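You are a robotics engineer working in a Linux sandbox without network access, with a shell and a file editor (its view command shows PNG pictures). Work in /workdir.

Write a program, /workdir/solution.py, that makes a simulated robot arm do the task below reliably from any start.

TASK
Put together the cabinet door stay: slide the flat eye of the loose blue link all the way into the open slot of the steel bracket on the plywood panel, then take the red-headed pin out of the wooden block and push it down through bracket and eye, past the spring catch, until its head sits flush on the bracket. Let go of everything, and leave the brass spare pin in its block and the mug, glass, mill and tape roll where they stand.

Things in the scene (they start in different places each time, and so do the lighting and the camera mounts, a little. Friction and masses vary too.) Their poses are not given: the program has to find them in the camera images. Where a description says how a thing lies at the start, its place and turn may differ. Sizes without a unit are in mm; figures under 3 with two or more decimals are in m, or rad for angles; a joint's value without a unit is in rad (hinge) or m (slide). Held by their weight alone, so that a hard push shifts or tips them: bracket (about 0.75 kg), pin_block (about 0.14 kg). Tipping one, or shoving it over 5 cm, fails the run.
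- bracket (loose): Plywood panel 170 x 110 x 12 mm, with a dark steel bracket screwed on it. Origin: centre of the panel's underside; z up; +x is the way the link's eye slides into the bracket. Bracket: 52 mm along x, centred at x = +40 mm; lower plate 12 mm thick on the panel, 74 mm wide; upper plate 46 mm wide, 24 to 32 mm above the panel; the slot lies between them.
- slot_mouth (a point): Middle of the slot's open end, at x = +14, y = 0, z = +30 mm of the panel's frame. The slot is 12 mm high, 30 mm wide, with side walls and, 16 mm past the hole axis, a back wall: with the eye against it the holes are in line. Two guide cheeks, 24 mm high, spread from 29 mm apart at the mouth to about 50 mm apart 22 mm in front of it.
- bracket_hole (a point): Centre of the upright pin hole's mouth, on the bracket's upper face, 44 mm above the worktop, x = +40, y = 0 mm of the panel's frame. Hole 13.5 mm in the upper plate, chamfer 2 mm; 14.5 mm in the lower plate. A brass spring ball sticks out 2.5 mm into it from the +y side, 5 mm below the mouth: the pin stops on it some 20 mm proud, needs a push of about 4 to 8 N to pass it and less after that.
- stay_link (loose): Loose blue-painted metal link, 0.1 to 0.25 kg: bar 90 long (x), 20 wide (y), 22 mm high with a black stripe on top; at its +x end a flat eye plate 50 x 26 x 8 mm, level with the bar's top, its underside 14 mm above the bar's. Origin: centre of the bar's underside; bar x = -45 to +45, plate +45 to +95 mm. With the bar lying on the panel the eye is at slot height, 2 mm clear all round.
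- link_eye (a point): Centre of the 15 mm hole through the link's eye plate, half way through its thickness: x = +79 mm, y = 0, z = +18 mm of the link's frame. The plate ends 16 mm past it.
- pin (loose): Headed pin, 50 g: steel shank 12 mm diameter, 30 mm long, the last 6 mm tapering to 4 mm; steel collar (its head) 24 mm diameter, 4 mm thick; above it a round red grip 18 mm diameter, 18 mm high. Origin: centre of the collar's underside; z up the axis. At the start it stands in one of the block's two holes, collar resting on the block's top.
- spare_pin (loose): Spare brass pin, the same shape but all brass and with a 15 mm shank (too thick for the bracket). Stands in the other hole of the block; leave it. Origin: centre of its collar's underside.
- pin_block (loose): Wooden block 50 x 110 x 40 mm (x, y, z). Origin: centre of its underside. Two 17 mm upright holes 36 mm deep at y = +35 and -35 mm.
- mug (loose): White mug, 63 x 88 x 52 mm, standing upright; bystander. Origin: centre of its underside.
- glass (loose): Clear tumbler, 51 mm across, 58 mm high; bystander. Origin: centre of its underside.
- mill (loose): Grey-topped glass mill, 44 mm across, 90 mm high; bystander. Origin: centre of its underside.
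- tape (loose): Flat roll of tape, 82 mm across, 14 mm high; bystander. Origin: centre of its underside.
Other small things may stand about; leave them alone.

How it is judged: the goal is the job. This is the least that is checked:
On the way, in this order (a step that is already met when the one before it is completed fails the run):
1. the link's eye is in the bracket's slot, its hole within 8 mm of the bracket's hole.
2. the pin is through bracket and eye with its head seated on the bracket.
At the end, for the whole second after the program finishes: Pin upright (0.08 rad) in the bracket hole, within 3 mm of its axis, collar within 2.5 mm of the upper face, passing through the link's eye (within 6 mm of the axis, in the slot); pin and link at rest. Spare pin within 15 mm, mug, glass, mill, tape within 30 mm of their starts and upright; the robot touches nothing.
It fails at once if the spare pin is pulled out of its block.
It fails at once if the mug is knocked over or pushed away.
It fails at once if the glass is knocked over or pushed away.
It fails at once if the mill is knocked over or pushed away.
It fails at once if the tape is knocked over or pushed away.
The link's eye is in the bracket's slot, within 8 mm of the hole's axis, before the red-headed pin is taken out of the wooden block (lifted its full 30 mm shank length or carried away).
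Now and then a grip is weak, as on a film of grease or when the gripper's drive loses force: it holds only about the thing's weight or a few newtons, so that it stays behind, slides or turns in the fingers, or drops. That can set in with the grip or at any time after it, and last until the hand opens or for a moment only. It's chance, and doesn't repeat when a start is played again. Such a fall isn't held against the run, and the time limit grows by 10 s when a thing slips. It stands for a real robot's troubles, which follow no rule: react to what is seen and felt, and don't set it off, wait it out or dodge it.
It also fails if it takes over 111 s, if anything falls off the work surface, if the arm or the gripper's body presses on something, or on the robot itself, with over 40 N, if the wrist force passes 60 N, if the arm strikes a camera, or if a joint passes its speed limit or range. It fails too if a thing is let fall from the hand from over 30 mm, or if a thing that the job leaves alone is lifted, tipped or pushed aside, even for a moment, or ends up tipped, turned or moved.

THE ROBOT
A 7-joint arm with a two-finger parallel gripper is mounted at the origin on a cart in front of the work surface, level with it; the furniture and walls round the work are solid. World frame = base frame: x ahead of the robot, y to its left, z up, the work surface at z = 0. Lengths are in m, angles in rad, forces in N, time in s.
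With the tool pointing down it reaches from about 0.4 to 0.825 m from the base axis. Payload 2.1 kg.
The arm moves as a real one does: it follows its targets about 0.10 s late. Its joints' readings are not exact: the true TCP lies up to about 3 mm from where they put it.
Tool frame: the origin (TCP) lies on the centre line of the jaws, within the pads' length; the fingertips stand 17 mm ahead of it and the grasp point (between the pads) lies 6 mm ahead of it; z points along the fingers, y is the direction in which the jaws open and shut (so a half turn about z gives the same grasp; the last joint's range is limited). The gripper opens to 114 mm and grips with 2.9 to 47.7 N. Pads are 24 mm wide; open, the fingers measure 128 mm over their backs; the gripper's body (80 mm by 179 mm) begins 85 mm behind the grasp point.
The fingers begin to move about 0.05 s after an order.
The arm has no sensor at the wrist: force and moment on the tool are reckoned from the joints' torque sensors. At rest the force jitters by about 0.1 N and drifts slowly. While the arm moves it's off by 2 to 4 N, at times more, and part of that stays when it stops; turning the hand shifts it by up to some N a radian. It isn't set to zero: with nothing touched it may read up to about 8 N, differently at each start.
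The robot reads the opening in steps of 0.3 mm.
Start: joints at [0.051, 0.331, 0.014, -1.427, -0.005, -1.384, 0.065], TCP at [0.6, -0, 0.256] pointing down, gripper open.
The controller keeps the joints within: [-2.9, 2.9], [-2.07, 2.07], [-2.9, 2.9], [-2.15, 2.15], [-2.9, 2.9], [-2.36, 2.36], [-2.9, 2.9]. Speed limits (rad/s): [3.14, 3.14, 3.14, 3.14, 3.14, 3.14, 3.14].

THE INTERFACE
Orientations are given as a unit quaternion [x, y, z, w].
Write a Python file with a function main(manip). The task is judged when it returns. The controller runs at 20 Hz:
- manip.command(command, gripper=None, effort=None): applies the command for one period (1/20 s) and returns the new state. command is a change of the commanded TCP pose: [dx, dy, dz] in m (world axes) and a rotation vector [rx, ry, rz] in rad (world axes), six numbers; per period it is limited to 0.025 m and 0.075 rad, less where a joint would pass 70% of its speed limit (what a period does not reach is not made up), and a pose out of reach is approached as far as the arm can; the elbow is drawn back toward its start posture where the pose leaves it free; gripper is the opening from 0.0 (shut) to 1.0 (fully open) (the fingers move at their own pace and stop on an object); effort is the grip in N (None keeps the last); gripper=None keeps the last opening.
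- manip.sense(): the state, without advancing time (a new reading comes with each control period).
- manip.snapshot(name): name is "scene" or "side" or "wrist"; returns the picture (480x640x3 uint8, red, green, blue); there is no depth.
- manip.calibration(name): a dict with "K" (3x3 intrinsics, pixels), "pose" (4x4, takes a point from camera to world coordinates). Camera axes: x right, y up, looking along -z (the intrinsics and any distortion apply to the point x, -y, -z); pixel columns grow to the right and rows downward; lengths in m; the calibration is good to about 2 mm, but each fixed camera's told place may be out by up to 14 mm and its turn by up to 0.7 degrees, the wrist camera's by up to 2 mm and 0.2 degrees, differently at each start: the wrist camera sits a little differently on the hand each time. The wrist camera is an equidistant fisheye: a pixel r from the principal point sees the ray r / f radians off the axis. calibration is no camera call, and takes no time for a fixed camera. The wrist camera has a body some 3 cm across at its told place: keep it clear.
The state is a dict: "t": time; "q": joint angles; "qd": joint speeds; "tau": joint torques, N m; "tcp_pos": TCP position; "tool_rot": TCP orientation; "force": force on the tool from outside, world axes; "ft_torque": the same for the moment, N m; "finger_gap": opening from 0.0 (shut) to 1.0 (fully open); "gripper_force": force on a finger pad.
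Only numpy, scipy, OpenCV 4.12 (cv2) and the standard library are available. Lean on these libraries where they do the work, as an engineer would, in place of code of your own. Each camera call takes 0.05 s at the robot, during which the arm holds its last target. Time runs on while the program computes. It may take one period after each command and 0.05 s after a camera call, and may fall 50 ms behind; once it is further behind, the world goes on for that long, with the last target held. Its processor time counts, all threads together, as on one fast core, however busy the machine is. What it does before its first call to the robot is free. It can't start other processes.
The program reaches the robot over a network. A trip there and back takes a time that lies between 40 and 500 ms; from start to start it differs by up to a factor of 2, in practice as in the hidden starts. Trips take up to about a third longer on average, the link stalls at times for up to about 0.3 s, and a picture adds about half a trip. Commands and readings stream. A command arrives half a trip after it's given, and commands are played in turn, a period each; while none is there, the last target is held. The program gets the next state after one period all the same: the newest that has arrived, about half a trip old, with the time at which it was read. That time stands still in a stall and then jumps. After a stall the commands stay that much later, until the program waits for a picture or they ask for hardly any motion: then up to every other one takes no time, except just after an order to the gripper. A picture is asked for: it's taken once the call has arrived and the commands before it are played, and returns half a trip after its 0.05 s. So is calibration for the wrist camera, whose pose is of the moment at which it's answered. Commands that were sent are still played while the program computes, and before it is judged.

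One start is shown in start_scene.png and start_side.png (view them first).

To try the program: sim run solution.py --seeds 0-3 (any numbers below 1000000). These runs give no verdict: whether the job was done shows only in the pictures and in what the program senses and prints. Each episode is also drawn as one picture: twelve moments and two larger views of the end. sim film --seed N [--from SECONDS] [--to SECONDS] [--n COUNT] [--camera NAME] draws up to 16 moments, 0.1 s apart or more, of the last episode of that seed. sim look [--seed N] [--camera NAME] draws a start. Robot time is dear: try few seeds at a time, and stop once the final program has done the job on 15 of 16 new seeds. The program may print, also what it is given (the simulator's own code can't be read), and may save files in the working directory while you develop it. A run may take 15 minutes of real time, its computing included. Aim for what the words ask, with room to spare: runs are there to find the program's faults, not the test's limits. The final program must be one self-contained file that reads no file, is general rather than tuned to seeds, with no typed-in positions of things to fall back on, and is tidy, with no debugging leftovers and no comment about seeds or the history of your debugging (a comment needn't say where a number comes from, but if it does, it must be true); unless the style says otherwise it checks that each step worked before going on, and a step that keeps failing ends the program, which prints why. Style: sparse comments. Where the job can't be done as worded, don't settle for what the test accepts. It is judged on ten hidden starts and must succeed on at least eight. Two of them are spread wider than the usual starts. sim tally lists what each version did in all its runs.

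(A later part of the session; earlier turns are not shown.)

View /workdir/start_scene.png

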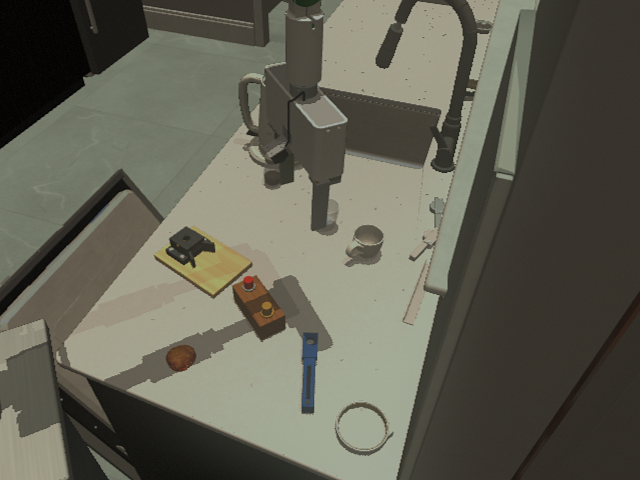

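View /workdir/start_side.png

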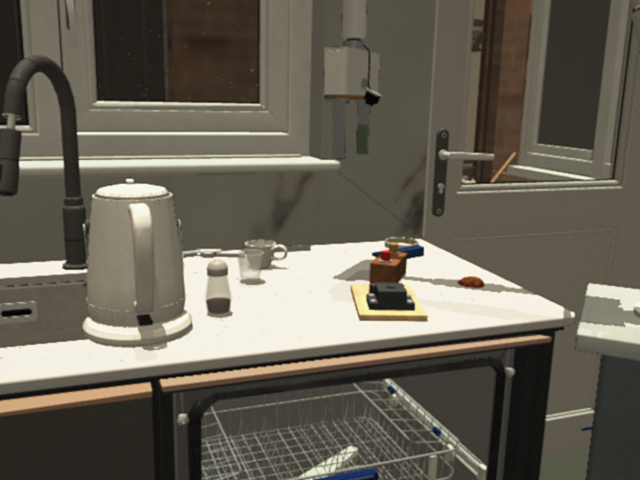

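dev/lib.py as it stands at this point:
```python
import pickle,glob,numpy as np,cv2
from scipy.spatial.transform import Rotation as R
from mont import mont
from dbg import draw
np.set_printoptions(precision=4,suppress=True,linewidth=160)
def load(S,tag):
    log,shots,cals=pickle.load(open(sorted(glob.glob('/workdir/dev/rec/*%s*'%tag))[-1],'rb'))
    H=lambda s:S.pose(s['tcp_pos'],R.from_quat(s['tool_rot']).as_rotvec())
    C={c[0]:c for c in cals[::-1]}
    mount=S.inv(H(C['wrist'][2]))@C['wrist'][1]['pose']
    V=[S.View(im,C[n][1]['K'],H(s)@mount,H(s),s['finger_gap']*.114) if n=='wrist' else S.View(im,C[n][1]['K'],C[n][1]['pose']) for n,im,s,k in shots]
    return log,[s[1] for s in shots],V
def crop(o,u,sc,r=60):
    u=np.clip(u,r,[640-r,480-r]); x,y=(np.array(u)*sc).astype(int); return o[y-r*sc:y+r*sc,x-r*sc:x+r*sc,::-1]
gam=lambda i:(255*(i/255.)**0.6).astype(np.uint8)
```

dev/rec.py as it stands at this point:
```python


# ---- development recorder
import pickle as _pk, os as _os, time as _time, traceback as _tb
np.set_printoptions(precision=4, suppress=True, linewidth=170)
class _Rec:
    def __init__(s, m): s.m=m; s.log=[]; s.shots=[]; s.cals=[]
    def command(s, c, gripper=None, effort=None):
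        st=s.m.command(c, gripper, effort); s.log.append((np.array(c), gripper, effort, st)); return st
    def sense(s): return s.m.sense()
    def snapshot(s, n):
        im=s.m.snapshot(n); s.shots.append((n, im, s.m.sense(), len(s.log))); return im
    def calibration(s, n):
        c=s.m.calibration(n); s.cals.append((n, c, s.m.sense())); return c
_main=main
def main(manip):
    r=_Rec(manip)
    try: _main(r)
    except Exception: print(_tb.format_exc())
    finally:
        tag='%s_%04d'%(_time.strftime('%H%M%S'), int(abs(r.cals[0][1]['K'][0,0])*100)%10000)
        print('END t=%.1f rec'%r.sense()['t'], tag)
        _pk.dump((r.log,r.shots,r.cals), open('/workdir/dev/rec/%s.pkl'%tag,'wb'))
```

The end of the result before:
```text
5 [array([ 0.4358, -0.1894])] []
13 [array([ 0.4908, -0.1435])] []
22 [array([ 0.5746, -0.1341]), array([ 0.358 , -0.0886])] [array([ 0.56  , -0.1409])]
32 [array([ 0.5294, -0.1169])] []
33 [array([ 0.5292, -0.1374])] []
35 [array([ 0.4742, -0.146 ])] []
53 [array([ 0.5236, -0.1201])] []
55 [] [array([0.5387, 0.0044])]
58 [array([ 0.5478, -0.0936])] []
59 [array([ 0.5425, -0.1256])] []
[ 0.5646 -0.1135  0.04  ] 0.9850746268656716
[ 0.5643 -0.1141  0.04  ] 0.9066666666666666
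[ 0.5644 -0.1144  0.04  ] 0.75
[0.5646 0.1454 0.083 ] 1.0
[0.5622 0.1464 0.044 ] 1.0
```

```bash
cd /workdir/dev; cat > p2_arm.py <<'E'


# ---------------------------------------------------------------- arm

PERIOD = 0.05
STROKE = 114 * MM
YAW_RANGE = 2.75
FORCE_LIMIT = 30.0

# The wall behind the worktop and its window sill, as distances along WALL_NORMAL.
WALL_NORMAL = unit(np.array([1.0, -1.0, 0.0]))
WALL, SILL = 0.660, 0.632
SILL_START, SILL_UNDERSIDE = 0.33, 0.15
HAND_RADIUS = 0.10

HAND_POINTS = np.array([(x, y, z) for x in (-42, 0, 42) for y in (-90, -45, 0, 45, 90) for z in (-79, -120, -170)]
                       + [(x, y, z) for x in (52, 90) for y in (-12, 26) for z in (-143, -180)]) * MM


def wall_gap(hand):
    points = apply(hand, HAND_POINTS)
    at_sill = (points @ np.cross(UP, WALL_NORMAL) > SILL_START) & (points[:, 2] > SILL_UNDERSIDE)
    return (np.where(at_sill, SILL, WALL) - points @ WALL_NORMAL).min()


def lean_and_twist(hand):
    """A hand's lean from pointing down, and its yaw away from the direction out of the base."""
    lean = unit(np.cross(-UP, hand[:3, 2])) * np.arccos(np.clip(-hand[2, 2], -1, 1))
    return lean, wrap(yaw_of(pose(rotvec=-lean) @ hand) - np.arctan2(hand[1, 3], hand[0, 3]))


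def blend(start, goal, share):
    (lean0, twist0), (lean1, twist1) = lean_and_twist(start), lean_and_twist(goal)
    position = start[:3, 3] + share * (goal[:3, 3] - start[:3, 3])
    yaw = np.arctan2(position[1], position[0]) + twist0 + share * (twist1 - twist0)
    return pose(position, lean0 + share * (lean1 - lean0)) @ downward((0, 0, 0), yaw)


def distance_between(a, b):
    """Shift plus the turn's sweep at 0.1 m."""
    return norm(a[:3, 3] - b[:3, 3]) + 0.1 * norm(rotvec_of(inv(a) @ b))


def backed_off(hand, distance):
    return hand @ shift(z=-distance)


class Arm:
    def __init__(self, manip):
        self.manip = manip
        self.scene, self.wrist = manip.calibration("scene"), manip.calibration("wrist")
        self.state = manip.sense()
        self.mount = inv(self.hand) @ self.wrist["pose"]
        self.target = self.hand
        self.held_width = None

    @property
    def hand(self):
        return pose(self.state["tcp_pos"], Rotation.from_quat(self.state["tool_rot"]).as_rotvec())

    @property
    def gap(self):
        return self.state["finger_gap"] * STROKE

    @property
    def force(self):
        return np.array(self.state["force"])

    def step(self, target=None, **gripper):
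        target = self.target if target is None else target
        change = np.r_[target[:3, 3] - self.target[:3, 3], rotvec_of(target @ inv(self.target))]
        self.state = self.manip.command(change, **gripper)
        self.target = target
        if self.held_width is not None and self.gap < self.held_width - 4 * MM:
            self.held_width = None
            raise Setback("it slipped out of the fingers")

    def wait(self, seconds):
        for _ in range(round(seconds / PERIOD)):
            self.step()

    def settle(self):
        """Hold until the hand is on target; if it rests elsewhere, that is where the target is."""
        recent = []
        for count in range(30):
            self.step()
            recent = recent[-4:] + [(self.state["t"], self.hand)]
            if count >= 2 and all(distance_between(hand, self.target) < 0.6 * MM for _, hand in recent[-2:]):
                return
            (then, earlier), (now, latest) = recent[0], recent[-1]
            if count >= 16 and now - then > 0.15 and distance_between(earlier, latest) < 0.2 * MM:
                break
        self.target = self.hand

    def move(self, goal, speed=0.35, touch=None):
        """Straight move. Returns True if it ended early on a change of force over touch newtons."""
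        start, unloaded = self.target, self.force
        (lean0, twist0), (lean1, twist1) = lean_and_twist(start), lean_and_twist(goal)
        length, angle = norm(goal[:3, 3] - start[:3, 3]), abs(twist1 - twist0) + norm(lean1 - lean0)
        cruise = max(length / speed, angle / 1.2, np.sqrt(length / 0.9), np.sqrt(angle / 4), PERIOD)
        ramp = max(length / 0.9, angle / 4) / cruise
        rates = np.convolve(*(np.ones(int(seconds / PERIOD) + 1) for seconds in (cruise, ramp)))
        for share in np.cumsum(rates) / rates.sum():
            self.step(blend(start, goal, share))
            if touch is not None and norm(self.force - unloaded) > touch:
                return True
            if norm(self.force) > FORCE_LIMIT and norm(self.force) > norm(unloaded) + 10:
                self.yield_to_contact()
                raise Setback("the hand ran into something")
        return False

    def yield_to_contact(self):
        start, contact = self.target, self.hand
        for share in (0.25, 0.5, 0.75, 1):
            self.step(blend(start, contact, share))
        self.wait(0.5)

    def travel(self, goal, height=0.10, speed=0.35):
        """Go to a pose over the things on the worktop, turning only where the wall leaves room."""
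        def lifted(hand):
            return backed_off(hand, max(height - hand[2, 3], 0) / max(-hand[2, 2], 0.7))

        def off_wall(hand):
            return shift(*-WALL_NORMAL * max(hand[:3, 3] @ WALL_NORMAL + HAND_RADIUS - SILL, 0)) @ hand

        route = [lifted(self.target), lifted(goal), goal]
        if min(wall_gap(blend(*route[:2], share)) for share in np.linspace(0.05, 0.95, 15)) < 0:
            route[1:1] = off_wall(route[0]), off_wall(route[1])
        for waypoint in route:
            if distance_between(self.target, waypoint) > 0.5 * MM:
                self.move(waypoint, speed)

    def open(self, gap):
        self.held_width = None
        self.step(gripper=gap / STROKE)
        for _ in range(30):
            if self.gap > gap - 3 * MM:
                return
            self.step()

    def grasp(self, width, effort):
        self.step(gripper=0.0, effort=effort)
        self.effort, gaps = effort, []
        while len(gaps) < 30 and not (len(gaps) > 3 and gaps[-3] - gaps[-1] < 0.5 * MM and gaps[-1] < gaps[0] - 3 * MM):
            self.step()
            gaps.append(self.gap)
        if abs(self.gap - width) > 3 * MM:
            raise Setback(f"the fingers shut at {self.gap / MM:.0f} mm instead of {width / MM:.0f} mm")
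        self.held_width = self.gap

    def grip_is_weak(self):
        return self.state["gripper_force"] < 0.5 * self.effort

    def look(self, settle=True):
        if settle:
            self.settle()
        image = self.manip.snapshot("wrist")
        self.state = self.manip.sense()
        return View(image, self.wrist["K"], self.hand @ self.mount, self.hand, self.gap)

    def look_from_afar(self):
        return View(self.manip.snapshot("scene"), self.scene["K"], self.scene["pose"])
E
cat > p3_job.py <<'E'


# ---------------------------------------------------------------- job

GRIP, LIGHT_GRIP = 35.0, 12.0
OPENING = 36 * MM
LINK_WIDTH, PIN_WIDTH = 20 * MM, 18 * MM
LINK_BALANCE = 14 * MM
LINK_HOME = shift(HOLE[0] - EYE[0], 0, PANEL_TOP)
LINK_AT_MOUTH = shift(-49 * MM) @ LINK_HOME
CARRY_HEIGHT = 70 * MM
PIN_SHANK = 30 * MM
PIN_GRIP_HEIGHT = 24 * MM
SEATING_FORCE = 14.0
GOOD_FIT = 0.75


def link_grasp(link):
    """Hand pose on the link, leaning as little as the wall allows, and the link's pose in that hand."""
    along = link[:3, 0]
    frame = pose(apply(link, (LINK_BALANCE, 0, 11 * MM)), yaw_of(link) * UP) @ pose(rotvec=(0, -np.arcsin(along[2]), 0))
    options = [(np.hypot(pitch, 2.5 * roll) + 12 * reverse, np.radians(pitch), np.radians(roll), reverse)
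               for pitch in range(-28, 29, 4) for roll in range(-15, 16, 3) for reverse in (0, 1)]
    for _, pitch, roll, reverse in sorted(options):
        drop = 17 * np.cos(pitch) + 12 * abs(np.sin(pitch)) + 15 * abs(np.sin(roll))
        in_frame = pose((0, 0, (drop - 6) * MM), (0, pitch, 0)) @ downward((0, 0, 0), np.pi * reverse)
        hand = frame @ pose(rotvec=(roll, 0, 0)) @ in_frame
        if (abs(lean_and_twist(hand)[1]) < YAW_RANGE
                and all(wall_gap(backed_off(hand, d)) > 0 for d in (0, 0.03, 0.06, 0.09))):
            return hand, inv(in_frame) @ shift(-LINK_BALANCE, 0, -11 * MM)
    raise Setback("the link is too close to the wall to grasp")


def upright_grasp(position, yaw):
    """Hand pose pointing down at a place, turned as little from yaw as the wall allows."""
    for turn in sorted(np.arange(-3.1, 3.15, 0.1), key=abs):
        hand = downward(position, yaw + turn)
        if (abs(lean_and_twist(hand)[1]) < YAW_RANGE
                and all(wall_gap(backed_off(hand, d)) > 0 for d in (0, 0.03, 0.06))):
            return hand
    raise Setback("the pin is too close to the wall to grasp")


def in_slot(link_on_panel):
    """Whether the link lies on the panel with its tip between the cheeks or beyond."""
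    tip = apply(link_on_panel, (95 * MM, 0, 0))
    return (tip[0] > -4 * MM and abs(tip[1]) < 12 * MM and abs(tip[2] - PANEL_TOP) < 4 * MM
            and abs(yaw_of(link_on_panel)) < 0.2 and tilt_of(link_on_panel) < 0.04)


class Job:
    def __init__(self, manip):
        self.arm = Arm(manip)
        self.panel = self.link = self.pin = self.block = None
        self.pin_pressed = False

    def run(self):
        self.survey()
        self.repeat(self.advance_link, "putting the link in the slot")
        self.repeat(self.advance_pin, "putting the pin in")
        self.arm.move(backed_off(self.arm.target, 0.03))

    def repeat(self, advance, what):
        setbacks = []
        for _ in range(9):
            try:
                if advance():
                    return
            except Setback as setback:
                setbacks.append(str(setback))
                print(f"{self.arm.state['t']:.1f} s, {what}: {setback}")
                self.let_go()
            if len(setbacks) == 6:
                break
        raise Setback(f"{what} keeps failing: {setbacks[-1] if setbacks else 'it never gets all the way in'}")

    def let_go(self):
        """Set down whatever is still in the fingers where the hand is, and open."""
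        arm = self.arm
        if arm.held_width is not None:
            arm.held_width = None
            if arm.move(shift(z=min(0.02 - arm.target[2, 3], 0)) @ arm.target, 0.015, touch=5):
                arm.yield_to_contact()
        arm.open(OPENING)

    # ------------------------------------------------------------ finding things

    def survey(self):
        arm = self.arm
        arm.step(gripper=OPENING / STROKE)
        arm.move(backed_off(arm.target, 0.01))
        afar = arm.look_from_afar()
        view = arm.look()
        near = fit(view, PANEL, search_panel(view)[0], FREE_FLAT)
        self.panel, score = search_panel(afar)
        if near.support > GOOD_FIT and near.count > 120:
            self.panel = near.pose
        elif score < 0.4:
            raise Setback("the panel is not in sight")
        links = [search_link(v, patch) for v in (view, afar) for patch in blobs(v, BLUE, 0.018, 3e-4)[:1]]
        if links:
            self.link = links[0][0] if links[0][1] > 0.65 else max(links, key=lambda found: found[1])[0]
        pins = blobs(view, RED, 0.055, 6e-5) + blobs(afar, RED, 0.055, 6e-5)
        if pins:
            self.pin = level(pins[0] * (1, 1, 0) + BLOCK_TOP * UP, 0)

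    def seek(self, colour, least_area, name):
        """Look over the whole worktop for a lost thing; returns the view and its place."""
        arm = self.arm
        for x, y in ((0.53, 0.05), (0.47, -0.10), (0.50, 0.20)):
            arm.travel(downward((x, y, 0.22), 0.0))
            for look in (arm.look, arm.look_from_afar):
                view = look()
                patches = blobs(view, colour, 0.02, least_area)
                if patches:
                    return view, patches[0]
        raise Setback(f"the {name} is not in sight")

    def measure_panel(self, view, others):
        found = fit(view, PANEL, self.panel, FREE_UPRIGHT, others)
        if found.support < 0.85:
            rough = search_panel(view, self.panel[:3, 3], others)[0]
            found = max(found, fit(view, PANEL, rough, FREE_UPRIGHT, others), key=lambda f: f.support)
        trace("panel", found)
        if found.support < GOOD_FIT or found.count < 40 or abs(found.pose[2, 3]) > 8 * MM:
            raise Setback("the bracket cannot be made out")
        self.panel = found.pose

    def over_panel(self, point, margin=0.0):
        return (np.abs(apply(inv(self.panel), point)[:2]) < PANEL[0].half[:2] + margin).all()

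    def measure_link(self, view):
        """The link's fit from a view near it, whether it lies flat, aslant or in the slot; or None."""
        patches = blobs(view, BLUE, 0.022, 3e-4)
        if not patches:
            return None
        if in_slot(inv(self.panel) @ self.link):
            self.measure_panel(view, [(LINK, self.link)])
            start = self.link.copy()
            start[2, 3] = self.panel[2, 3] + PANEL_TOP
            found = fit(view, LINK, level(start[:3, 3], yaw_of(start)), FREE_FLAT, [(PANEL, self.panel)])
            trace("link in slot", found)
            if found.support > 0.9:
                return found
        others = [(PANEL, self.panel)] if self.over_panel(patches[0], 0.06) else []
        floor = PANEL_TOP * self.over_panel(patches[0])
        rough = search_link(view, patches[0], floor, others)[0]
        starts = rough, rough @ level((50 * MM, 0, 0), np.pi)
        flat = fit(view, LINK, starts[0], FREE_UPRIGHT, others)
        trace("link", flat)
        if flat.support > 0.93:
            return flat
        flat = max(flat, fit(view, LINK, starts[1], FREE_UPRIGHT, others), key=lambda f: f.support)
        aslant = max((fit(view, LINK, start, FREE_ALL, others) for start in (flat.pose, *starts)),
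                     key=lambda f: f.support)
        trace("link flat", flat); trace("link aslant", aslant)
        return aslant if aslant.support > flat.support + 0.08 else flat

    def find_link(self):
        """Leaves the hand above the link and self.link freshly measured."""
        arm = self.arm
        for _ in range(4):
            if self.link is None:
                self.link = search_link(*self.seek(BLUE, 3e-4, "link"))[0]
            hover = backed_off(link_grasp(self.link)[0], 0.08)
            arm.travel(hover)
            found = self.measure_link(arm.look())
            if found is None or found.support < 0.3 or not -0.01 < found.pose[2, 3] < 0.07:
                self.link = None
                continue
            self.link = found.pose
            if found.support > 0.65 and distance_between(backed_off(link_grasp(self.link)[0], 0.08), hover) < 0.06:
                return
        raise Setback("the link cannot be made out")

    # ------------------------------------------------------------ link

    def advance_link(self):
        """One look at the link and what follows from it; True once it is all the way in."""
        arm = self.arm
        self.find_link()
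        on_panel = inv(self.panel) @ self.link
        miss = apply(on_panel, EYE) - HOLE
        trace("eye miss", miss * 1e3)
        if in_slot(on_panel) and miss[0] > -1.2 * MM and abs(miss[1]) < 3 * MM:
            return True
        lay_flat = tilt_of(self.link) < 0.01
        hand, held = link_grasp(self.link)
        arm.travel(backed_off(hand, 0.08))
        arm.move(backed_off(hand, 0.03))
        arm.move(hand, 0.06)
        arm.settle()
        arm.grasp(LINK_WIDTH, GRIP)
        if not in_slot(on_panel):
            held, slipped = self.carry_link(held)
            lay_flat = lay_flat and not slipped
        if lay_flat:
            self.slide_link(held)
        self.link = arm.target @ held
        arm.open(OPENING)
        return False

    def link_in_hand(self, view, held):
        """The link's pose in the fingers as now seen, and whether it has shifted in them."""
        expected = view.hand @ held
        firm = fit(view, LINK, expected, FREE_FLAT, spans=(6, 3, 3))
        loose = fit(view, LINK, firm.pose, FREE_ALL, spans=(6, 3, 3))
        trace("held firm", firm, inv(expected)); trace("held loose", loose, inv(expected))
        moved = inv(expected) @ loose.pose
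        if firm.support > GOOD_FIT and abs(moved[2, 0]) < 0.04 and abs(moved[2, 3]) < 5 * MM:
            return inv(view.hand) @ firm.pose, False
        for pitch in (0, -0.2, 0.2, -0.4, 0.4):
            start = expected @ pose((LINK_BALANCE, 0, 0.014), (0, pitch, 0)) @ shift(-LINK_BALANCE, 0, -0.014)
            loose = max(loose, fit(view, LINK, start, FREE_ALL), key=lambda f: f.support)
            if loose.support > 0.85:
                break
        trace("held slipped", loose, inv(expected))
        moved = inv(expected) @ loose.pose
        if loose.support < 0.65 or abs(moved[2, 0]) > 0.45:
            raise Setback("the link has turned in the fingers")
        in_jaws = pose(moved[:3, 3], (0, -np.arcsin(moved[2, 0]), 0))
        return held @ in_jaws, True

    def carry_link(self, held):
        """Lift the link and lay it on the panel with its tip between the cheeks."""
        arm = self.arm
        if arm.grip_is_weak():
            raise Setback("the grip is weak")
        taken_from = arm.target
        arm.move(backed_off(taken_from, CARRY_HEIGHT / -taken_from[2, 2]), 0.15)
        try:
            if self.link_in_hand(arm.look(), held)[1] or arm.grip_is_weak():
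                raise Setback("the link is not held firmly")
        except Setback:
            arm.move(backed_off(taken_from, 0.02), 0.04, touch=6)
            raise
        self.link = None
        arm.travel(self.panel @ shift(z=CARRY_HEIGHT - PANEL_TOP) @ LINK_AT_MOUTH @ inv(held), height=0.08, speed=0.22)
        view = arm.look()
        held, slipped = self.link_in_hand(view, held)
        self.measure_panel(view, [(LINK, view.hand @ held)])
        hand = self.panel @ shift(-3 * MM * slipped) @ LINK_AT_MOUTH @ inv(held)
        self.link = self.panel @ LINK_AT_MOUTH
        arm.move(shift(z=0.04) @ hand, 0.15)
        arm.move(shift(z=(8 if slipped else 3) * MM) @ hand, 0.08)
        arm.settle()
        return self.touch_down(hand, held), slipped

    def touch_down(self, hand, held):
        """Lower the link until the panel stops it; returns its pose in the hand with the height as felt."""
        arm = self.arm
        for depth in (2, 4, 7):
            arm.move(shift(z=-depth * MM) @ hand, 0.01, touch=10)
            arm.wait(0.5)
            stopped = arm.hand[2, 3] - arm.target[2, 3]
            if stopped > 0.8 * MM:
                break
        trace("touch", [depth, stopped * 1e3, (arm.hand[2, 3] - hand[2, 3]) * 1e3])
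        felt = shift(z=arm.hand[2, 3] - hand[2, 3]) @ hand
        arm.move(felt, 0.02)
        if felt[2, 3] - hand[2, 3] > 9 * MM:
            raise Setback("the link came down on the bracket")
        return inv(felt) @ hand @ held

    def slide_link(self, held):
        """Slide the held link along the panel until its eye meets the back wall."""
        arm = self.arm

        def slide_to(x, speed):
            goal = self.panel @ shift(x) @ LINK_HOME @ inv(held)
            goal[2, 3] = arm.target[2, 3]
            self.link = goal @ held
            return arm.move(goal, speed, touch=12)

        def eye_x():
            return apply(inv(self.panel) @ arm.target @ held, EYE)[0] - HOLE[0]

        if eye_x() < -36 * MM:
            slide_to(eye_x(), 0.02)
            slide_to(-34 * MM, 0.02)
            view = arm.look(settle=arm.wait(0.3))
            self.measure_panel(view, [(LINK, view.hand @ held)])
            found = fit(view, LINK, view.hand @ held, FREE_FLAT, [(PANEL, self.panel)])
            trace("entered", found, inv(self.panel))
            if found.support > GOOD_FIT:
                held = inv(view.hand) @ found.pose
            if eye_x() < -40 * MM:
                raise Setback("the eye did not enter the slot")
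        slide_to(max(eye_x(), -6 * MM), 0.04) or slide_to(1.5 * MM, 0.015)
        arm.wait(0.3)

    # ------------------------------------------------------------ pin

    def fixtures(self):
        return [(PANEL, self.panel), (LINK, self.link)]

    def pin_in_bracket(self, view):
        """The pin's fit if it stands in the bracket's hole, else None."""
        self.measure_panel(view, [(LINK, self.link), (PIN, self.pin)])
        found = max((fit(view, PIN, self.panel @ shift(*HOLE + proud * UP), (2,), self.fixtures(), (6, 3))
                     for proud in (0, 0.01, 0.02)), key=lambda f: f.support)
        trace("pin in bracket", found, inv(self.panel))
        return found if found.support > 0.5 else None

    def measure_block(self, view, near):
        rough = search(view, WOOD, BLOCK_PATTERN, BLOCK_TOP, 3 * MM, around(near, 0.12), [(PANEL, self.panel)])[0]
        found = fit(view, BLOCK, rough, FREE_UPRIGHT)
        trace("block", found)
        if found.support > GOOD_FIT and abs(found.pose[2, 3]) < 6 * MM:
            self.block = found.pose

    def pin_in_block(self, view, top):
        """The pin's fit if it stands in the block, else None."""
        self.measure_block(view, top)
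        height = BLOCK_TOP + (self.panel if self.block is None else self.block)[2, 3]
        others = [] if self.block is None else [(BLOCK[:1], self.block)]
        found = fit(view, PIN, level((*top[:2], height), 0), (0, 1), others)
        trace("pin in block", found)
        return found if found.support > 0.65 else None

    def find_pin(self):
        """Leaves the hand above the pin and self.pin freshly measured; returns where it is."""
        arm = self.arm
        for _ in range(4):
            if self.pin is None:
                self.pin = level(self.seek(RED, 6e-5, "pin")[1], 0)
            place = self.pin[:3, 3]
            arm.travel(upright_grasp((*place[:2], max(0.115, place[2] + 0.07)), yaw_of(self.panel)))
            view = arm.look()
            tops = blobs(view, RED, 0.055, 6e-5)
            if not tops:
                self.pin = None
                continue
            if norm((tops[0] - place)[:2]) > 0.045:
                self.pin = level(tops[0] - 0.015 * UP, 0)
                continue
            if norm(apply(inv(self.panel), tops[0])[:2] - HOLE[:2]) < 0.02:
                found, where = self.pin_in_bracket(view), "bracket"
            else:
                found, where = self.pin_in_block(view, tops[0]), "block"
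            if found:
                self.pin = found.pose
                return where
        raise Setback("the pin cannot be made out")

    def advance_pin(self):
        """One look at the pin and what follows from it; True once it is seated."""
        arm = self.arm
        where = self.find_pin()
        proud = apply(inv(self.panel), self.pin[:3, 3])[2] - HOLE[2]
        if where == "bracket" and self.pin_pressed and proud < 4 * MM:
            return True
        self.pin_pressed = False
        hand = upright_grasp(self.pin[:3, 3] + PIN_GRIP_HEIGHT * UP, yaw_of(arm.target))
        arm.move(backed_off(hand, 0.03))
        arm.move(hand, 0.06)
        arm.settle()
        arm.grasp(PIN_WIDTH, GRIP if where == "block" else LIGHT_GRIP)
        held = inv(hand) @ level(self.pin[:3, 3], yaw_of(hand))
        if where == "block":
            held = self.carry_pin(held)
        self.press_pin(held)
        return False

    def pin_in_hand(self, view, held):
        """The pin's pose in the fingers as now seen; a shift is taken as a slide downward."""
        found = fit(view, PIN, view.hand @ held, (2,), spans=(12, 6, 3))
        trace("pin slide", found, inv(view.hand @ held))
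        slid = (view.hand @ held)[2, 3] - found.pose[2, 3]
        found = fit(view, PIN, found.pose if slid > 3 * MM else view.hand @ held, (0, 1), spans=(6, 3))
        trace("pin held", found, inv(view.hand @ held))
        return (inv(view.hand) @ found.pose if found.support > 0.5 else held), slid

    def carry_pin(self, held):
        """Draw the pin from the block and bring its tip just above the bracket's hole."""
        arm = self.arm
        view = arm.look(settle=False)
        found = fit(view, PIN, view.hand @ held, (0, 1), [(BLOCK[:1], shift(z=-BLOCK_TOP) @ self.pin)], (6, 3))
        trace("pin gripped", found, inv(view.hand))
        if found.support > 0.5:
            held = inv(view.hand) @ found.pose
        if arm.grip_is_weak():
            raise Setback("the grip is weak")
        taken_from = arm.target
        arm.move(backed_off(taken_from, PIN_SHANK + 3 * MM), 0.06)
        _, slid = self.pin_in_hand(arm.look(), held)
        if slid > 3 * MM or arm.grip_is_weak():
            arm.move(backed_off(taken_from, max(slid, 0) + 3 * MM), 0.04, touch=6)
            arm.open(OPENING)
            raise Setback("the pin is not held firmly")

        def above_hole(gap):
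            return self.panel @ shift(*HOLE + (PIN_SHANK + gap) * UP) @ inv(held)

        self.pin = self.panel @ shift(*HOLE)
        arm.travel(above_hole(0.015), height=CARRY_HEIGHT + PIN_SHANK + PIN_GRIP_HEIGHT, speed=0.25)
        view = arm.look()
        held, _ = self.pin_in_hand(view, held)
        self.measure_panel(view, [(LINK, self.link), (PIN, view.hand @ held)])
        arm.move(above_hole(2 * MM), 0.04)
        arm.settle()
        return held

    def press_pin(self, held):
        """Push the held pin down the hole until it stops, and let go of it."""
        arm = self.arm
        seated = shift(z=apply(self.panel, HOLE)[2] - (arm.target @ held)[2, 3]) @ arm.target
        self.pin = self.panel @ shift(*HOLE)
        unloaded = arm.force
        blocked = arm.move(shift(z=min(3 * MM, arm.target[2, 3] - seated[2, 3])) @ seated, 0.018, touch=20)
        while not blocked and arm.target[2, 3] > seated[2, 3] - 10 * MM:
            arm.step(shift(z=-0.3 * MM) @ arm.target)
            blocked = arm.force[2] - unloaded[2] > SEATING_FORCE - 4
        arm.wait(0.5)
        proud, pressed = arm.hand[2, 3] - seated[2, 3], arm.force[2] - unloaded[2]
        trace("press", [proud * 1e3, pressed, *(arm.force - unloaded)])
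        self.pin_pressed = proud < 2.5 * MM and pressed > SEATING_FORCE - 3
        arm.yield_to_contact()
        arm.open(OPENING)


def main(manip):
    try:
        Job(manip).run()
        print("The link is in the slot and the pin is seated.")
    except Setback as setback:
        print(f"Stopped: {setback}")
E
cat > tr.py <<'E'

_R=[None]
def trace(name, f, frame=np.eye(4)):
    t='%5.1f #%d'%(_R[0].sense()['t'], len(_R[0].shots)-1) if _R[0] else ''
    if isinstance(f, Fit):
        T=frame@f.pose; print('  ',t,name, (T[:3,3]*1e3).round(1), rotvec_of(T).round(3), '%.2f %d'%(f.support,f.count))
    else: print('  ',t,name, np.round(f,2))
E
sed -i 's/    r=_Rec(manip)/    r=_Rec(manip); _R[0]=r/; s/int(abs(r.cals\[0\]\[1\]\[.K.\]\[0,0\])\*100)%10000/int(abs(r.cals[0][1]["pose"][0,3])*1e6)%10000/' rec.py
cat > build.sh <<'E'
cd /workdir/dev
cat p1_vision.py p2_arm.py p3_job.py tr.py > sol.py
cat sol.py $1 rec.py > run.py
E
sh build.sh; cd ..; time sim run dev/run.py --seeds 1,10,19,33
```

```text
seed 1: ran (46.19 s, 0.84 s of it while the program computed)
  peaks (forces smoothed over 0.04 s; joint_speed as a share of its limit): {'wrist_N': 11.9, 'joint_speed': 0.29}
  printed:
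         5.3 #2 link [ 700.5 -111.6   -1. ] [0.   0.   1.62] 0.99 276
         5.3 #2 eye miss [-271.9    72.3   -27.02]
         9.7 #3 held firm [-0.3  1.1  0.1] [ 0.    -0.     0.003] 0.96 221
         9.7 #3 held loose [ 0.6  2.  -0.3] [ 0.038 -0.032  0.001] 0.99 227
        12.4 #4 held firm [-0.3  1.1 -0. ] [0.    0.    0.003] 0.95 220
        12.4 #4 held loose [ 0.7  2.  -0.2] [ 0.044 -0.034  0.002] 0.98 224
        12.4 #4 panel [662.4 204.1   0.3] [0.    0.    2.028] 1.00 137
        15.6 #4 touch [ 4.    1.94 -2.06]
        17.2 #5 panel [662.  204.4   0.5] [0.    0.    2.029] 0.97 137
        17.2 #5 entered [-72.8  -1.1  11.8] [-0.002 -0.     0.002] 0.96 155
        22.1 #6 panel [662.5 192.3   0.2] [0.    0.    2.045] 0.87 163
        22.1 #6 link in slot [674.7 166.3  12.2] [0.    0.    2.041] 0.75 197
        22.2 #6 link [682.6 150.6  10.3] [0.    0.    2.041] 1.00 213
        22.2 #6 eye miss [ -7.18   0.9  -15.82]
        27.4 #7 panel [662.4 192.3   0.1] [0.    0.    2.044] 0.97 165
        27.4 #7 link in slot [679.1 157.5  12.1] [0.    0.    2.043] 0.99 169
        27.4 #7 eye miss [  0.43   0.94 -14.  ]
        30.2 #8 block [ 540.2 -224.5   -0.2] [-0.    -0.    -2.966] 1.00 86
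        30.2 #8 pin in block [ 534.3 -190.3   39.8] [0. 0. 0.] 1.00 68
        32.4 #9 pin gripped [-0.2 -1.3 24. ] [-3.142  0.    -0.   ] 1.00 29
        33.7 #10 pin slide [-0.   0.  -0.2] [ 0.  0. -0.] 1.00 36
        33.7 #10 pin held [ 0.1  0.1 -0. ] [ 0.  0. -0.] 1.00 38
        37.5 #11 pin slide [-0.  -0.  -0.2] [ 0. -0. -0.] 0.89 36
        37.5 #11 pin held [ 0.   0.3 -0. ] [ 0. -0. -0.] 0.89 38
        37.6 #11 panel [662.8 192.1  -0.2] [0.    0.    2.044] 0.99 144
        41.7 #11 press [-0.53 13.55 -2.94  2.22 13.55]
        44.3 #12 panel [662.7 192.   -0. ] [0.    0.    2.046] 0.99 144
        44.3 #12 pin in bracket [40.  0. 46.] [0. 0. 0.] 0.67 69
    The link is in the slot and the pin is seated.
    END t=44.7 rec 092853_4678
seed 10: ran (58.23 s, 0.92 s of it while the program computed)
  peaks (forces smoothed over 0.04 s; joint_speed as a share of its limit): {'wrist_N': 11.54, 'joint_speed': 0.25}
  printed:
         4.3 #2 link [ 612.4 -230.3   -5.3] [0.    0.    3.008] 0.98 300
         4.3 #2 eye miss [-340.16    9.16  -31.27]
         9.1 #3 held firm [ 0.9 -1.3 -0. ] [ 0.    -0.     0.001] 0.89 149
         9.1 #3 held loose [-1.9  5.5  9.6] [ 0.297  0.15  -0.03 ] 0.83 158
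         9.2 #3 held slipped [-3.6 -2.2 -4.4] [-0.032  0.187 -0.004] 0.93 176
    10.5 s, putting the link in the slot: the link is not held firmly
        14.2 #4 link [ 607.4 -228.4   -4. ] [0.    0.    3.009] 0.98 253
        14.2 #4 eye miss [-340.17   14.49  -30.  ]
        17.9 #5 held firm [ 0.6 -1.3  0. ] [ 0. -0. -0.] 0.89 148
        17.9 #5 held loose [-1.9  5.4  8.7] [ 0.293  0.081 -0.014] 0.79 179
        17.9 #5 held slipped [-1.9  5.2  8.1] [ 0.283  0.105 -0.019] 0.86 162
    19.2 s, putting the link in the slot: the link is not held firmly
        22.7 #6 link [ 604.3 -227.    -4.2] [0.    0.    3.009] 0.97 256
        22.7 #6 eye miss [-339.8    17.89  -30.19]
        26.3 #7 held firm [-0.1 -1.3 -0. ] [ 0.  0. -0.] 0.89 149
        26.3 #7 held loose [-2.5  5.3  8.3] [ 0.289  0.108 -0.02 ] 0.86 163
        26.3 #7 held slipped [-2.5  5.3  8.3] [ 0.289  0.108 -0.02 ] 0.86 163
    27.6 s, putting the link in the slot: the link is not held firmly
        31.1 #8 link [ 601.8 -225.4   -4. ] [0.    0.    3.008] 0.98 256
        31.1 #8 eye miss [-339.13   20.75  -30.03]
        34.8 #9 held firm [-0.9 -1.3 -0. ] [-0.    -0.     0.001] 0.89 149
        34.8 #9 held loose [-1.2  4.6  6.8] [ 0.256  0.051 -0.007] 0.85 162
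        34.8 #9 held slipped [-1.2 -2.3 -2.6] [-0.04   0.077 -0.002] 0.96 174
    36.1 s, putting the link in the slot: the link is not held firmly
        39.7 #10 link [ 600.  -224.1   -4.5] [0.    0.    3.007] 0.96 258
        39.7 #10 eye miss [-338.35   22.99  -30.49]
        44.4 #11 held firm [ 0.  -1.3 -0. ] [ 0.    -0.     0.003] 0.88 170
        44.4 #11 held loose [-0.9 -2.  -2.8] [-0.023  0.065 -0.001] 0.96 170
        44.4 #11 held slipped [-0.9 -2.  -2.8] [-0.023  0.065 -0.001] 0.96 170
    45.7 s, putting the link in the slot: the link is not held firmly
        49.8 #12 link [ 600.  -222.7   -3.7] [0.    0.    3.008] 0.96 295
        49.8 #12 eye miss [-337.1    23.38  -29.65]
        53.8 #13 held firm [-0.2 -1.3  0. ] [0.    0.    0.005] 0.84 170
        53.8 #13 held loose [-1.1 -2.  -2.8] [-0.022  0.069  0.001] 0.96 170
        53.8 #13 held slipped [-1.1 -2.  -2.8] [-0.022  0.069  0.001] 0.96 170
    55.1 s, putting the link in the slot: the link is not held firmly
    Stopped: putting the link in the slot keeps failing: the link is not held firmly
    END t=56.8 rec 092906_1775
seed 19: ran (49.13 s, 0.83 s of it while the program computed)
  peaks (forces smoothed over 0.04 s; joint_speed as a share of its limit): {'wrist_N': 15.59, 'joint_speed': 0.38}
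  printed:
         4.2 #2 link [549.4  -1.1  -3.3] [-0.    -0.    -2.987] 0.97 295
         4.2 #2 eye miss [-285.93   15.04  -29.3 ]
         7.8 #3 held firm [-0.1 -1.   0. ] [ 0.    -0.    -0.006] 0.92 170
         7.8 #3 held loose [-0.3 -1.3  3.3] [-0.022 -0.011 -0.006] 0.98 168
        11.3 #4 held firm [-0.3 -0.8 -0. ] [-0.     0.    -0.005] 0.91 169
        11.3 #4 held loose [-1.8 -1.4 -0.2] [-0.026  0.061 -0.008] 0.95 173
        11.3 #4 held slipped [-1.8 -1.3 -0.3] [-0.023  0.061 -0.007] 0.95 174
        11.4 #4 panel [590.4 205.2  -1.2] [0.    0.    1.135] 1.00 38
    11.2 s, putting the link in the slot: the bracket cannot be made out
        22.9 #6 link [550.6 118.7   9.3] [0.    0.    1.168] 1.00 271
        22.9 #6 eye miss [-53.92   0.54 -16.73]
        26.8 #7 panel [588.2 202.5  -0. ] [0.    0.    1.156] 0.99 170
        26.8 #7 entered [-70.6   3.5   9.3] [-0.    -0.    -0.026] 0.99 157
        30.2 #8 panel [588.5 202.8  -0.3] [0.    0.    1.155] 0.99 165
        30.3 #8 link in slot [573.6 167.8  11.7] [0.    0.    1.154] 0.99 172
        30.3 #8 eye miss [  0.94  -0.59 -14.  ]
        33.5 #9 block [ 544.6 -166.    -0.2] [-0.    -0.    -3.123] 1.00 107
        33.5 #9 pin in block [ 545.  -201.8   39.8] [0. 0. 0.] 1.00 71
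        35.5 #10 pin gripped [-0.4 -1.1 24. ] [-3.142  0.    -0.   ] 1.00 29
        36.7 #11 pin slide [-0.  -0.  -0.4] [-0. -0.  0.] 1.00 36
        36.7 #11 pin held [ 0.2  0.1 -0. ] [-0. -0.  0.] 1.00 36
        40.4 #12 pin slide [ 0.  -0.  -0.1] [0. 0. 0.] 0.89 36
        40.4 #12 pin held [ 0.  0. -0.] [0. 0. 0.] 0.89 36
        40.5 #12 panel [588.1 202.5  -0.5] [0.    0.    1.152] 1.00 144
        44.4 #12 press [-0.29 13.35  0.12 -0.99 13.35]
        47.3 #13 panel [588.4 202.8  -0.2] [0.    0.    1.153] 0.99 144
        47.3 #13 pin in bracket [40.   0.  45.5] [ 0.  0. -0.] 0.65 69
    The link is in the slot and the pin is seated.
    END t=47.7 rec 092851_7839
seed 33: ran (47.48 s, 0.82 s of it while the program computed)
  peaks (forces smoothed over 0.04 s; joint_speed as a share of its limit): {'wrist_N': 14.19, 'joint_speed': 0.36}
  printed:
         5.3 #2 link [673.6 -78.5  -2.5] [0.    0.    1.353] 1.00 284
         5.3 #2 eye miss [-244.54 -123.36  -28.54]
        10.4 #3 held firm [-1.  0.  0.] [-0.     0.    -0.002] 0.99 204
        10.4 #3 held loose [-0.3  0.3 -1.4] [ 0.012 -0.032 -0.003] 1.00 203
        13.6 #4 held firm [-1.  0.  0.] [-0.     0.    -0.002] 0.99 204
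        13.6 #4 held loose [-0.3  0.2 -1.2] [ 0.007 -0.036 -0.003] 1.00 202
        13.6 #4 panel [618.3 227.9  -0.5] [0.   0.   1.33] 0.99 186
        16.8 #4 touch [ 2.    1.46 -0.54]
        18.5 #5 panel [618.3 227.9  -0.2] [0.   0.   1.33] 1.00 167
        18.5 #5 entered [-71.7  -0.2  12.1] [-0.001 -0.001  0.   ] 1.00 146
        22.7 #6 panel [615.  219.7  -0.1] [0.    0.    1.422] 0.97 159
        22.7 #6 link in slot [611.7 191.9  11.9] [0.    0.    1.431] 0.78 203
        22.8 #6 link [609.5 177.4   9.9] [0.    0.    1.429] 1.00 181
        22.8 #6 eye miss [ -3.7   -0.31 -16.01]
        28.2 #7 panel [608.3 213.5  -0. ] [0.    0.    1.462] 0.96 163
        28.3 #7 link in slot [599.  174.7  12. ] [0.    0.    1.389] 1.00 205
        28.3 #7 eye miss [ -0.8   -0.74 -14.  ]
        30.7 #8 block [ 521.3 -111.2   -0.5] [ 0.     0.    -0.507] 1.00 75
        30.7 #8 pin in block [ 504.1 -142.6   39.5] [0. 0. 0.] 1.00 68
        33.0 #9 pin gripped [-0.4 -0.  24. ] [-3.142  0.    -0.   ] 1.00 29
        34.5 #10 pin slide [ 0.   0.  -0.1] [ 0. -0.  0.] 0.72 36
        34.5 #10 pin held [-0.  -0.1 -0. ] [ 0. -0.  0.] 0.73 37
        38.1 #11 pin slide [-0.   0.   0.1] [ 0. -0.  0.] 0.67 36
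        38.1 #11 pin held [-0.1 -0.  -0. ] [ 0. -0.  0.] 0.65 37
        38.2 #11 panel [608.  213.1  -0.3] [0.   0.   1.46] 0.99 145
        42.5 #11 press [-0.89 13.37 -0.18 -1.   13.37]
        45.6 #12 panel [608.2 213.3  -0.2] [0.    0.    1.459] 0.99 145
        45.6 #12 pin in bracket [40.   0.  45.7] [0. 0. 0.] 0.61 69
    The link is in the slot and the pin is seated.
    END t=46.0 rec 092849_7207
seed 1 drawn, picture: /workdir/pics/film_7_1.png
seed 10 drawn, picture: /workdir/pics/film_7_10.png
seed 19 drawn, picture: /workdir/pics/film_7_19.png
seed 33 drawn, picture: /workdir/pics/film_7_33.png
4 run

real	2m5.537s
user	0m0.039s
sys	0m0.004s
```

```bash
cd /workdir; sim film --seed 33 --from 19.5 --to 22.5 --n 12 --camera wrist; cd dev; cat > lg.py <<'E'
import sys,sol as S
from lib import *
log,I,V=load(S,sys.argv[1]); a,b=map(float,sys.argv[2:4])
for c,g,e,s in log:
    if a<s['t']<b:
        H=S.pose(s['tcp_pos'],R.from_quat(s['tool_rot']).as_rotvec()); l,t=S.lean_and_twist(H)
        print('%.2f'%s['t'],(c[:3]*1e3).round(1),(c[3:]).round(3),g,(s['tcp_pos']*1e3).round(1),l[:2].round(2),'%.2f'%t,'%.1f %.1f'%(s['finger_gap']*114,s['gripper_force']),s['force'].round(1))
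E
python3 lg.py 092849_7207 18.4 22.8
```

```text
picture: /workdir/pics/part_1_33.png
18.57 [0.4 1.8 0. ] [0. 0. 0.] None [605.  172.9  33.5] [ 0. -0.] 1.05 19.8 35.0 [ 0.5 -5.  -0.3]
18.62 [0.4 1.8 0. ] [0. 0. 0.] None [605.  172.9  33.5] [ 0. -0.] 1.05 19.8 35.0 [ 0.5 -5.1 -0.5]
18.68 [0.4 1.8 0. ] [0. 0. 0.] None [605.  172.9  33.5] [ 0. -0.] 1.05 19.8 35.0 [ 0.5 -4.9 -0.8]
18.73 [0.4 1.8 0. ] [0. 0. 0.] None [605.  172.9  33.5] [ 0. -0.] 1.05 19.8 35.0 [ 0.5 -5.  -0.9]
18.77 [0.4 1.8 0. ] [0. 0. 0.] None [605.  172.9  33.5] [ 0. -0.] 1.05 19.8 35.0 [ 0.4 -4.7 -1.1]
18.82 [0.4 1.8 0. ] [0. 0. 0.] None [605.  172.9  33.5] [ 0. -0.] 1.06 19.8 35.0 [ 0.5 -5.2 -0.8]
18.88 [0.4 1.8 0. ] [0. 0. 0.] None [604.9 172.9  33.5] [-0.  0.] 1.05 19.8 35.0 [ 0.8 -5.1 -0.6]
18.93 [0.4 1.8 0. ] [0. 0. 0.] None [604.8 173.   33.6] [-0.  0.] 1.05 19.8 35.0 [-0.2 -4.7 -1.1]
18.98 [0.4 1.8 0. ] [0. 0. 0.] None [605.9 173.6  33.6] [-0.  0.] 1.05 19.8 35.0 [-0.4 -4.3 -0.9]
19.02 [0.4 1.8 0. ] [0. 0. 0.] None [606.6 175.4  33.6] [-0.  0.] 1.05 19.8 35.0 [-0.6 -3.   0. ]
19.07 [0.4 1.8 0. ] [0. 0. 0.] None [607.2 178.   33.5] [-0.  0.] 1.05 19.8 35.0 [-0.9 -4.4 -1.4]
19.12 [0.4 1.8 0. ] [0. 0. 0.] None [607.7 180.4  33.5] [-0.  0.] 1.04 19.8 35.0 [-1.  -3.9 -0.9]
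19.18 [0.4 1.8 0. ] [0. 0. 0.] None [608.2 182.6  33.5] [0. 0.] 1.04 19.8 35.0 [-1.3 -3.  -0.7]
19.23 [0.4 1.8 0. ] [0. 0. 0.] None [608.6 184.7  33.5] [0. 0.] 1.04 19.8 35.0 [-1.4 -2.9 -1. ]
19.27 [0.4 1.8 0. ] [ 0.  0. -0.] None [609.1 186.9  33.5] [ 0. -0.] 1.04 19.8 35.0 [-2.  -2.9 -0. ]
19.32 [0.2 0.7 0. ] [-0. -0.  0.] None [609.5 189.   33.5] [ 0. -0.] 1.03 19.8 35.0 [-1.6 -2.2 -0.9]
19.38 [0.2 0.7 0. ] [0. 0. 0.] None [610.  191.   33.5] [ 0. -0.] 1.03 19.8 35.0 [ 0.2 -3.2 -0.8]
19.43 [0.2 0.7 0. ] [0. 0. 0.] None [610.4 193.   33.5] [ 0. -0.] 1.03 19.8 35.0 [-0.3 -3.  -0.3]
19.48 [0.2 0.7 0. ] [0. 0. 0.] None [610.8 195.   33.5] [ 0. -0.] 1.02 19.8 35.0 [ 0.3 -2.4 -0.8]
19.52 [0.2 0.7 0. ] [0. 0. 0.] None [611.3 196.9  33.5] [ 0. -0.] 1.02 19.8 35.0 [ 0.3 -1.4 -1.3]
19.57 [0.2 0.7 0. ] [ 0.  0. -0.] None [611.7 198.7  33.4] [ 0. -0.] 1.02 19.8 35.0 [-1.  -2.2 -1.6]
19.62 [0.2 0.7 0. ] [ 0.  0. -0.] None [611.8 200.2  33.4] [ 0. -0.] 1.02 19.8 35.0 [-1.1 -1.8 -0.6]
19.68 [0.2 0.7 0. ] [ 0.  0. -0.] None [611.9 201.3  33.4] [ 0. -0.] 1.02 19.8 35.0 [-2.1 -1.7 -1.1]
19.73 [0.2 0.7 0. ] [ 0.  0. -0.] None [611.9 202.3  33.4] [ 0. -0.] 1.02 19.8 35.0 [-0.8 -1.5 -1. ]
19.77 [0.2 0.7 0. ] [ 0.  0. -0.] None [612.1 203.   33.4] [ 0. -0.] 1.01 19.8 35.0 [ 0.5 -1.7 -0.7]
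19.82 [0.2 0.7 0. ] [ 0.  0. -0.] None [612.3 203.5  33.5] [ 0. -0.] 1.01 19.8 35.0 [ 0.4 -1.4 -1.1]
19.88 [0. 0. 0.] [ 0.  0. -0.] None [612.5 203.9  33.5] [ 0. -0.] 1.01 19.8 35.0 [ 0.2 -1.6 -1.3]
19.93 [0. 0. 0.] [ 0.  0. -0.] None [612.8 204.3  33.5] [ 0. -0.] 1.01 19.8 35.0 [-0.  -1.5 -1.3]
19.98 [0. 0. 0.] [ 0.  0. -0.] None [613.  204.5  33.5] [-0. -0.] 1.01 19.8 35.0 [-0.7 -1.9 -0.8]
20.02 [0. 0. 0.] [ 0.  0. -0.] None [613.1 204.5  33.5] [-0. -0.] 1.01 19.8 35.0 [-1.2 -2.  -0.5]
20.07 [0. 0. 0.] [ 0.  0. -0.] None [613.7 204.3  33.5] [-0. -0.] 1.01 19.8 35.0 [-1.6 -1.4 -1.6]
20.12 [0. 0. 0.] [ 0.  0. -0.] None [613.7 204.3  33.5] [-0. -0.] 1.01 19.8 35.0 [-1.9 -2.7 -1.4]
20.18 [0. 0. 0.] [ 0.  0. -0.] 0.31578947368421056 [613.7 204.3  33.5] [-0. -0.] 1.01 19.8 35.0 [-2.2 -3.2 -1.6]
20.23 [0. 0. 0.] [ 0.  0. -0.] None [613.7 204.4  33.5] [-0. -0.] 1.01 19.8 35.0 [-2.1 -3.8 -1.4]
20.27 [0. 0. 0.] [ 0.  0. -0.] None [613.7 204.4  33.5] [-0. -0.] 1.01 19.8 35.0 [-2.3 -4.2 -1.3]
20.32 [0. 0. 0.] [ 0.  0. -0.] None [613.7 204.4  33.5] [-0. -0.] 1.01 19.8 35.0 [-2.4 -4.4 -1.2]
20.38 [0. 0. 0.] [ 0.  0. -0.] None [613.7 204.4  33.5] [-0. -0.] 1.01 19.8 35.0 [-2.8 -4.8 -1. ]
20.43 [0. 0. 0.] [ 0.  0. -0.] None [614.1 205.2  33.6] [-0. -0.] 1.01 21.0 0.0 [ 0.1 -3.9  1.1]
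20.48 [0. 0. 0.] [ 0.  0. -0.] None [616.1 207.7  34.4] [ 0.   -0.01] 1.00 25.3 0.0 [-1.3 -2.3  1.7]
20.52 [0. 0. 0.] [ 0.  0. -0.] None [615.1 208.9  34.5] [ 0.   -0.01] 1.00 31.3 0.0 [-1.1 -2.   2.6]
20.57 [0. 0. 0.] [ 0.  0. -0.] None [613.9 209.7  34.5] [ 0. -0.] 1.00 34.5 0.8 [-0.2 -4.3  2.6]
20.62 [ 0.  -0.   1.9] [-0. -0. -0.] None [613.9 209.8  34.5] [ 0. -0.] 1.00 35.3 10.4 [-0.5 -3.   3.9]
20.68 [ 0.  -0.   3.7] [ 0. -0.  0.] None [613.9 209.8  34.5] [ 0. -0.] 1.00 35.6 14.9 [-0.5 -3.8  2.3]
20.73 [ 0.  -0.   5.6] [-0.  0. -0.] None [613.9 209.8  34.5] [ 0. -0.] 1.00 35.6 16.1 [-0.5 -3.7  1.9]
20.77 [ 0.  -0.   7.5] [-0. -0.  0.] None [613.9 209.8  34.5] [ 0. -0.] 1.00 35.6 16.2 [-0.6 -3.5  1.4]
20.82 [ 0.  -0.   9.3] [-0. -0.  0.] None [614.  209.8  34.5] [ 0. -0.] 1.00 35.6 16.3 [-0.5 -3.3  1.2]
20.88 [ 0.  -0.  11.2] [ 0. -0.  0.] None [614.  209.8  34.5] [ 0. -0.] 1.00 35.6 16.2 [-0.1 -2.8  1.2]
20.93 [ 0.  -0.   9.3] [ 0. -0. -0.] None [614.  209.8  34.5] [ 0. -0.] 1.00 35.6 16.1 [ 0.4 -2.7  0.9]
20.98 [ 0.  -0.   7.5] [ 0. -0. -0.] None [613.9 209.7  34.8] [ 0. -0.] 1.01 35.6 15.6 [ 1.4 -2.5 -8. ]
21.02 [ 0.  -0.   5.6] [-0.  0. -0.] None [611.2 208.4  37.1] [-0.  0.] 1.01 35.6 15.7 [  1.6  -0.5 -10.6]
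21.07 [ 0.  -0.   3.7] [ 0. -0.  0.] None [607.3 206.4  42.9] [-0.01  0.02] 1.01 35.6 13.7 [ 1.4 -1.3 -8.6]
21.12 [ 0.  -0.   1.9] [ 0. -0. -0.] None [605.8 205.   51.4] [-0.01  0.02] 1.02 35.6 6.2 [-2.6 -2.  -6.4]
21.18 [-0.  -0.1  1.5] [-0. -0. -0.] None [609.  205.2  63.8] [-0.01  0.01] 1.02 35.9 0.1 [-0.4 -2.  -2.2]
21.23 [-0.1 -0.2  3. ] [-0. -0. -0.] None [614.3 206.4  76.7] [-0. -0.] 1.02 35.9 0.0 [-1.5 -1.7  1.7]
21.27 [-0.1 -0.3  4.5] [-0.    -0.    -0.001] None [616.4 206.6  86.5] [ 0.   -0.01] 1.02 35.9 0.0 [-0.7 -0.8  2.7]
21.32 [-0.1 -0.2  3. ] [-0. -0. -0.] None [615.9 206.   93.2] [ 0.   -0.01] 1.02 35.9 0.0 [-1.5 -0.4 -0.7]
21.38 [-0.  -0.1  1.5] [-0. -0. -0.] None [615.6 205.8  97.5] [ 0.   -0.01] 1.01 35.9 0.0 [-0.1 -2.9  1. ]
21.43 [0. 0. 0.] [ 0. -0.  0.] None [615.2 205.8 100.1] [ 0. -0.] 1.01 35.9 0.0 [ 0.  -3.5  1. ]
21.48 [0. 0. 0.] [ 0. -0.  0.] None [614.7 205.7 101.8] [ 0. -0.] 1.01 35.9 0.0 [ 0.2 -3.5  0.1]
21.52 [0. 0. 0.] [ 0. -0.  0.] None [614.1 205.5 104.1] [ 0. -0.] 1.01 35.9 0.0 [-0.2 -2.4  0.7]
21.57 [0. 0. 0.] [ 0. -0.  0.] None [613.7 205.3 107.6] [-0. -0.] 1.01 35.9 0.0 [ 0.6 -2.2  1.4]
21.62 [0. 0. 0.] [ 0. -0.  0.] None [613.8 205.3 111.1] [ 0. -0.] 1.01 35.9 0.0 [ 1.4 -2.   0. ]
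21.68 [0. 0. 0.] [ 0. -0.  0.] None [614.1 205.5 113.3] [ 0. -0.] 1.01 35.9 0.0 [ 1.4 -1.1  0.7]
21.73 [0. 0. 0.] [ 0. -0.  0.] None [614.3 205.6 114.1] [ 0. -0.] 1.01 35.9 0.0 [ 1.  -1.5  1.1]
21.77 [0. 0. 0.] [ 0. -0.  0.] None [613.9 205.5 114.1] [ 0. -0.] 1.01 35.9 0.0 [ 0.5 -2.7  1.6]
21.82 [0. 0. 0.] [ 0. -0.  0.] None [613.8 205.5 114.1] [ 0. -0.] 1.01 35.9 0.0 [ 0.5 -2.5  1.6]
21.88 [0. 0. 0.] [ 0. -0.  0.] None [613.9 205.5 114.1] [ 0. -0.] 1.01 35.9 0.0 [ 0.8 -2.2  1.6]
21.93 [0. 0. 0.] [ 0. -0.  0.] None [613.8 205.4 114.1] [ 0. -0.] 1.01 35.9 0.0 [ 0.2 -1.9  1.7]
21.98 [0. 0. 0.] [ 0. -0.  0.] None [613.8 205.4 114.1] [ 0. -0.] 1.01 35.9 0.0 [ 0.2 -2.1  1.8]
22.02 [0. 0. 0.] [ 0. -0.  0.] None [613.8 205.4 114.1] [ 0. -0.] 1.01 35.9 0.0 [ 0.3 -2.   1.5]
22.07 [0. 0. 0.] [ 0. -0.  0.] None [613.7 205.4 114.1] [ 0. -0.] 1.01 35.9 0.0 [ 0.4 -2.7  1.4]
22.12 [0. 0. 0.] [ 0. -0.  0.] None [613.7 205.5 114.1] [ 0. -0.] 1.01 35.9 0.0 [ 0.5 -2.6  1.4]
22.18 [0. 0. 0.] [ 0. -0.  0.] None [613.7 205.5 114.1] [ 0. -0.] 1.01 35.9 0.0 [ 0.6 -2.6  1. ]
22.23 [0. 0. 0.] [ 0. -0.  0.] None [613.7 205.5 114.1] [ 0. -0.] 1.01 35.9 0.0 [ 0.5 -2.4  0.9]
```

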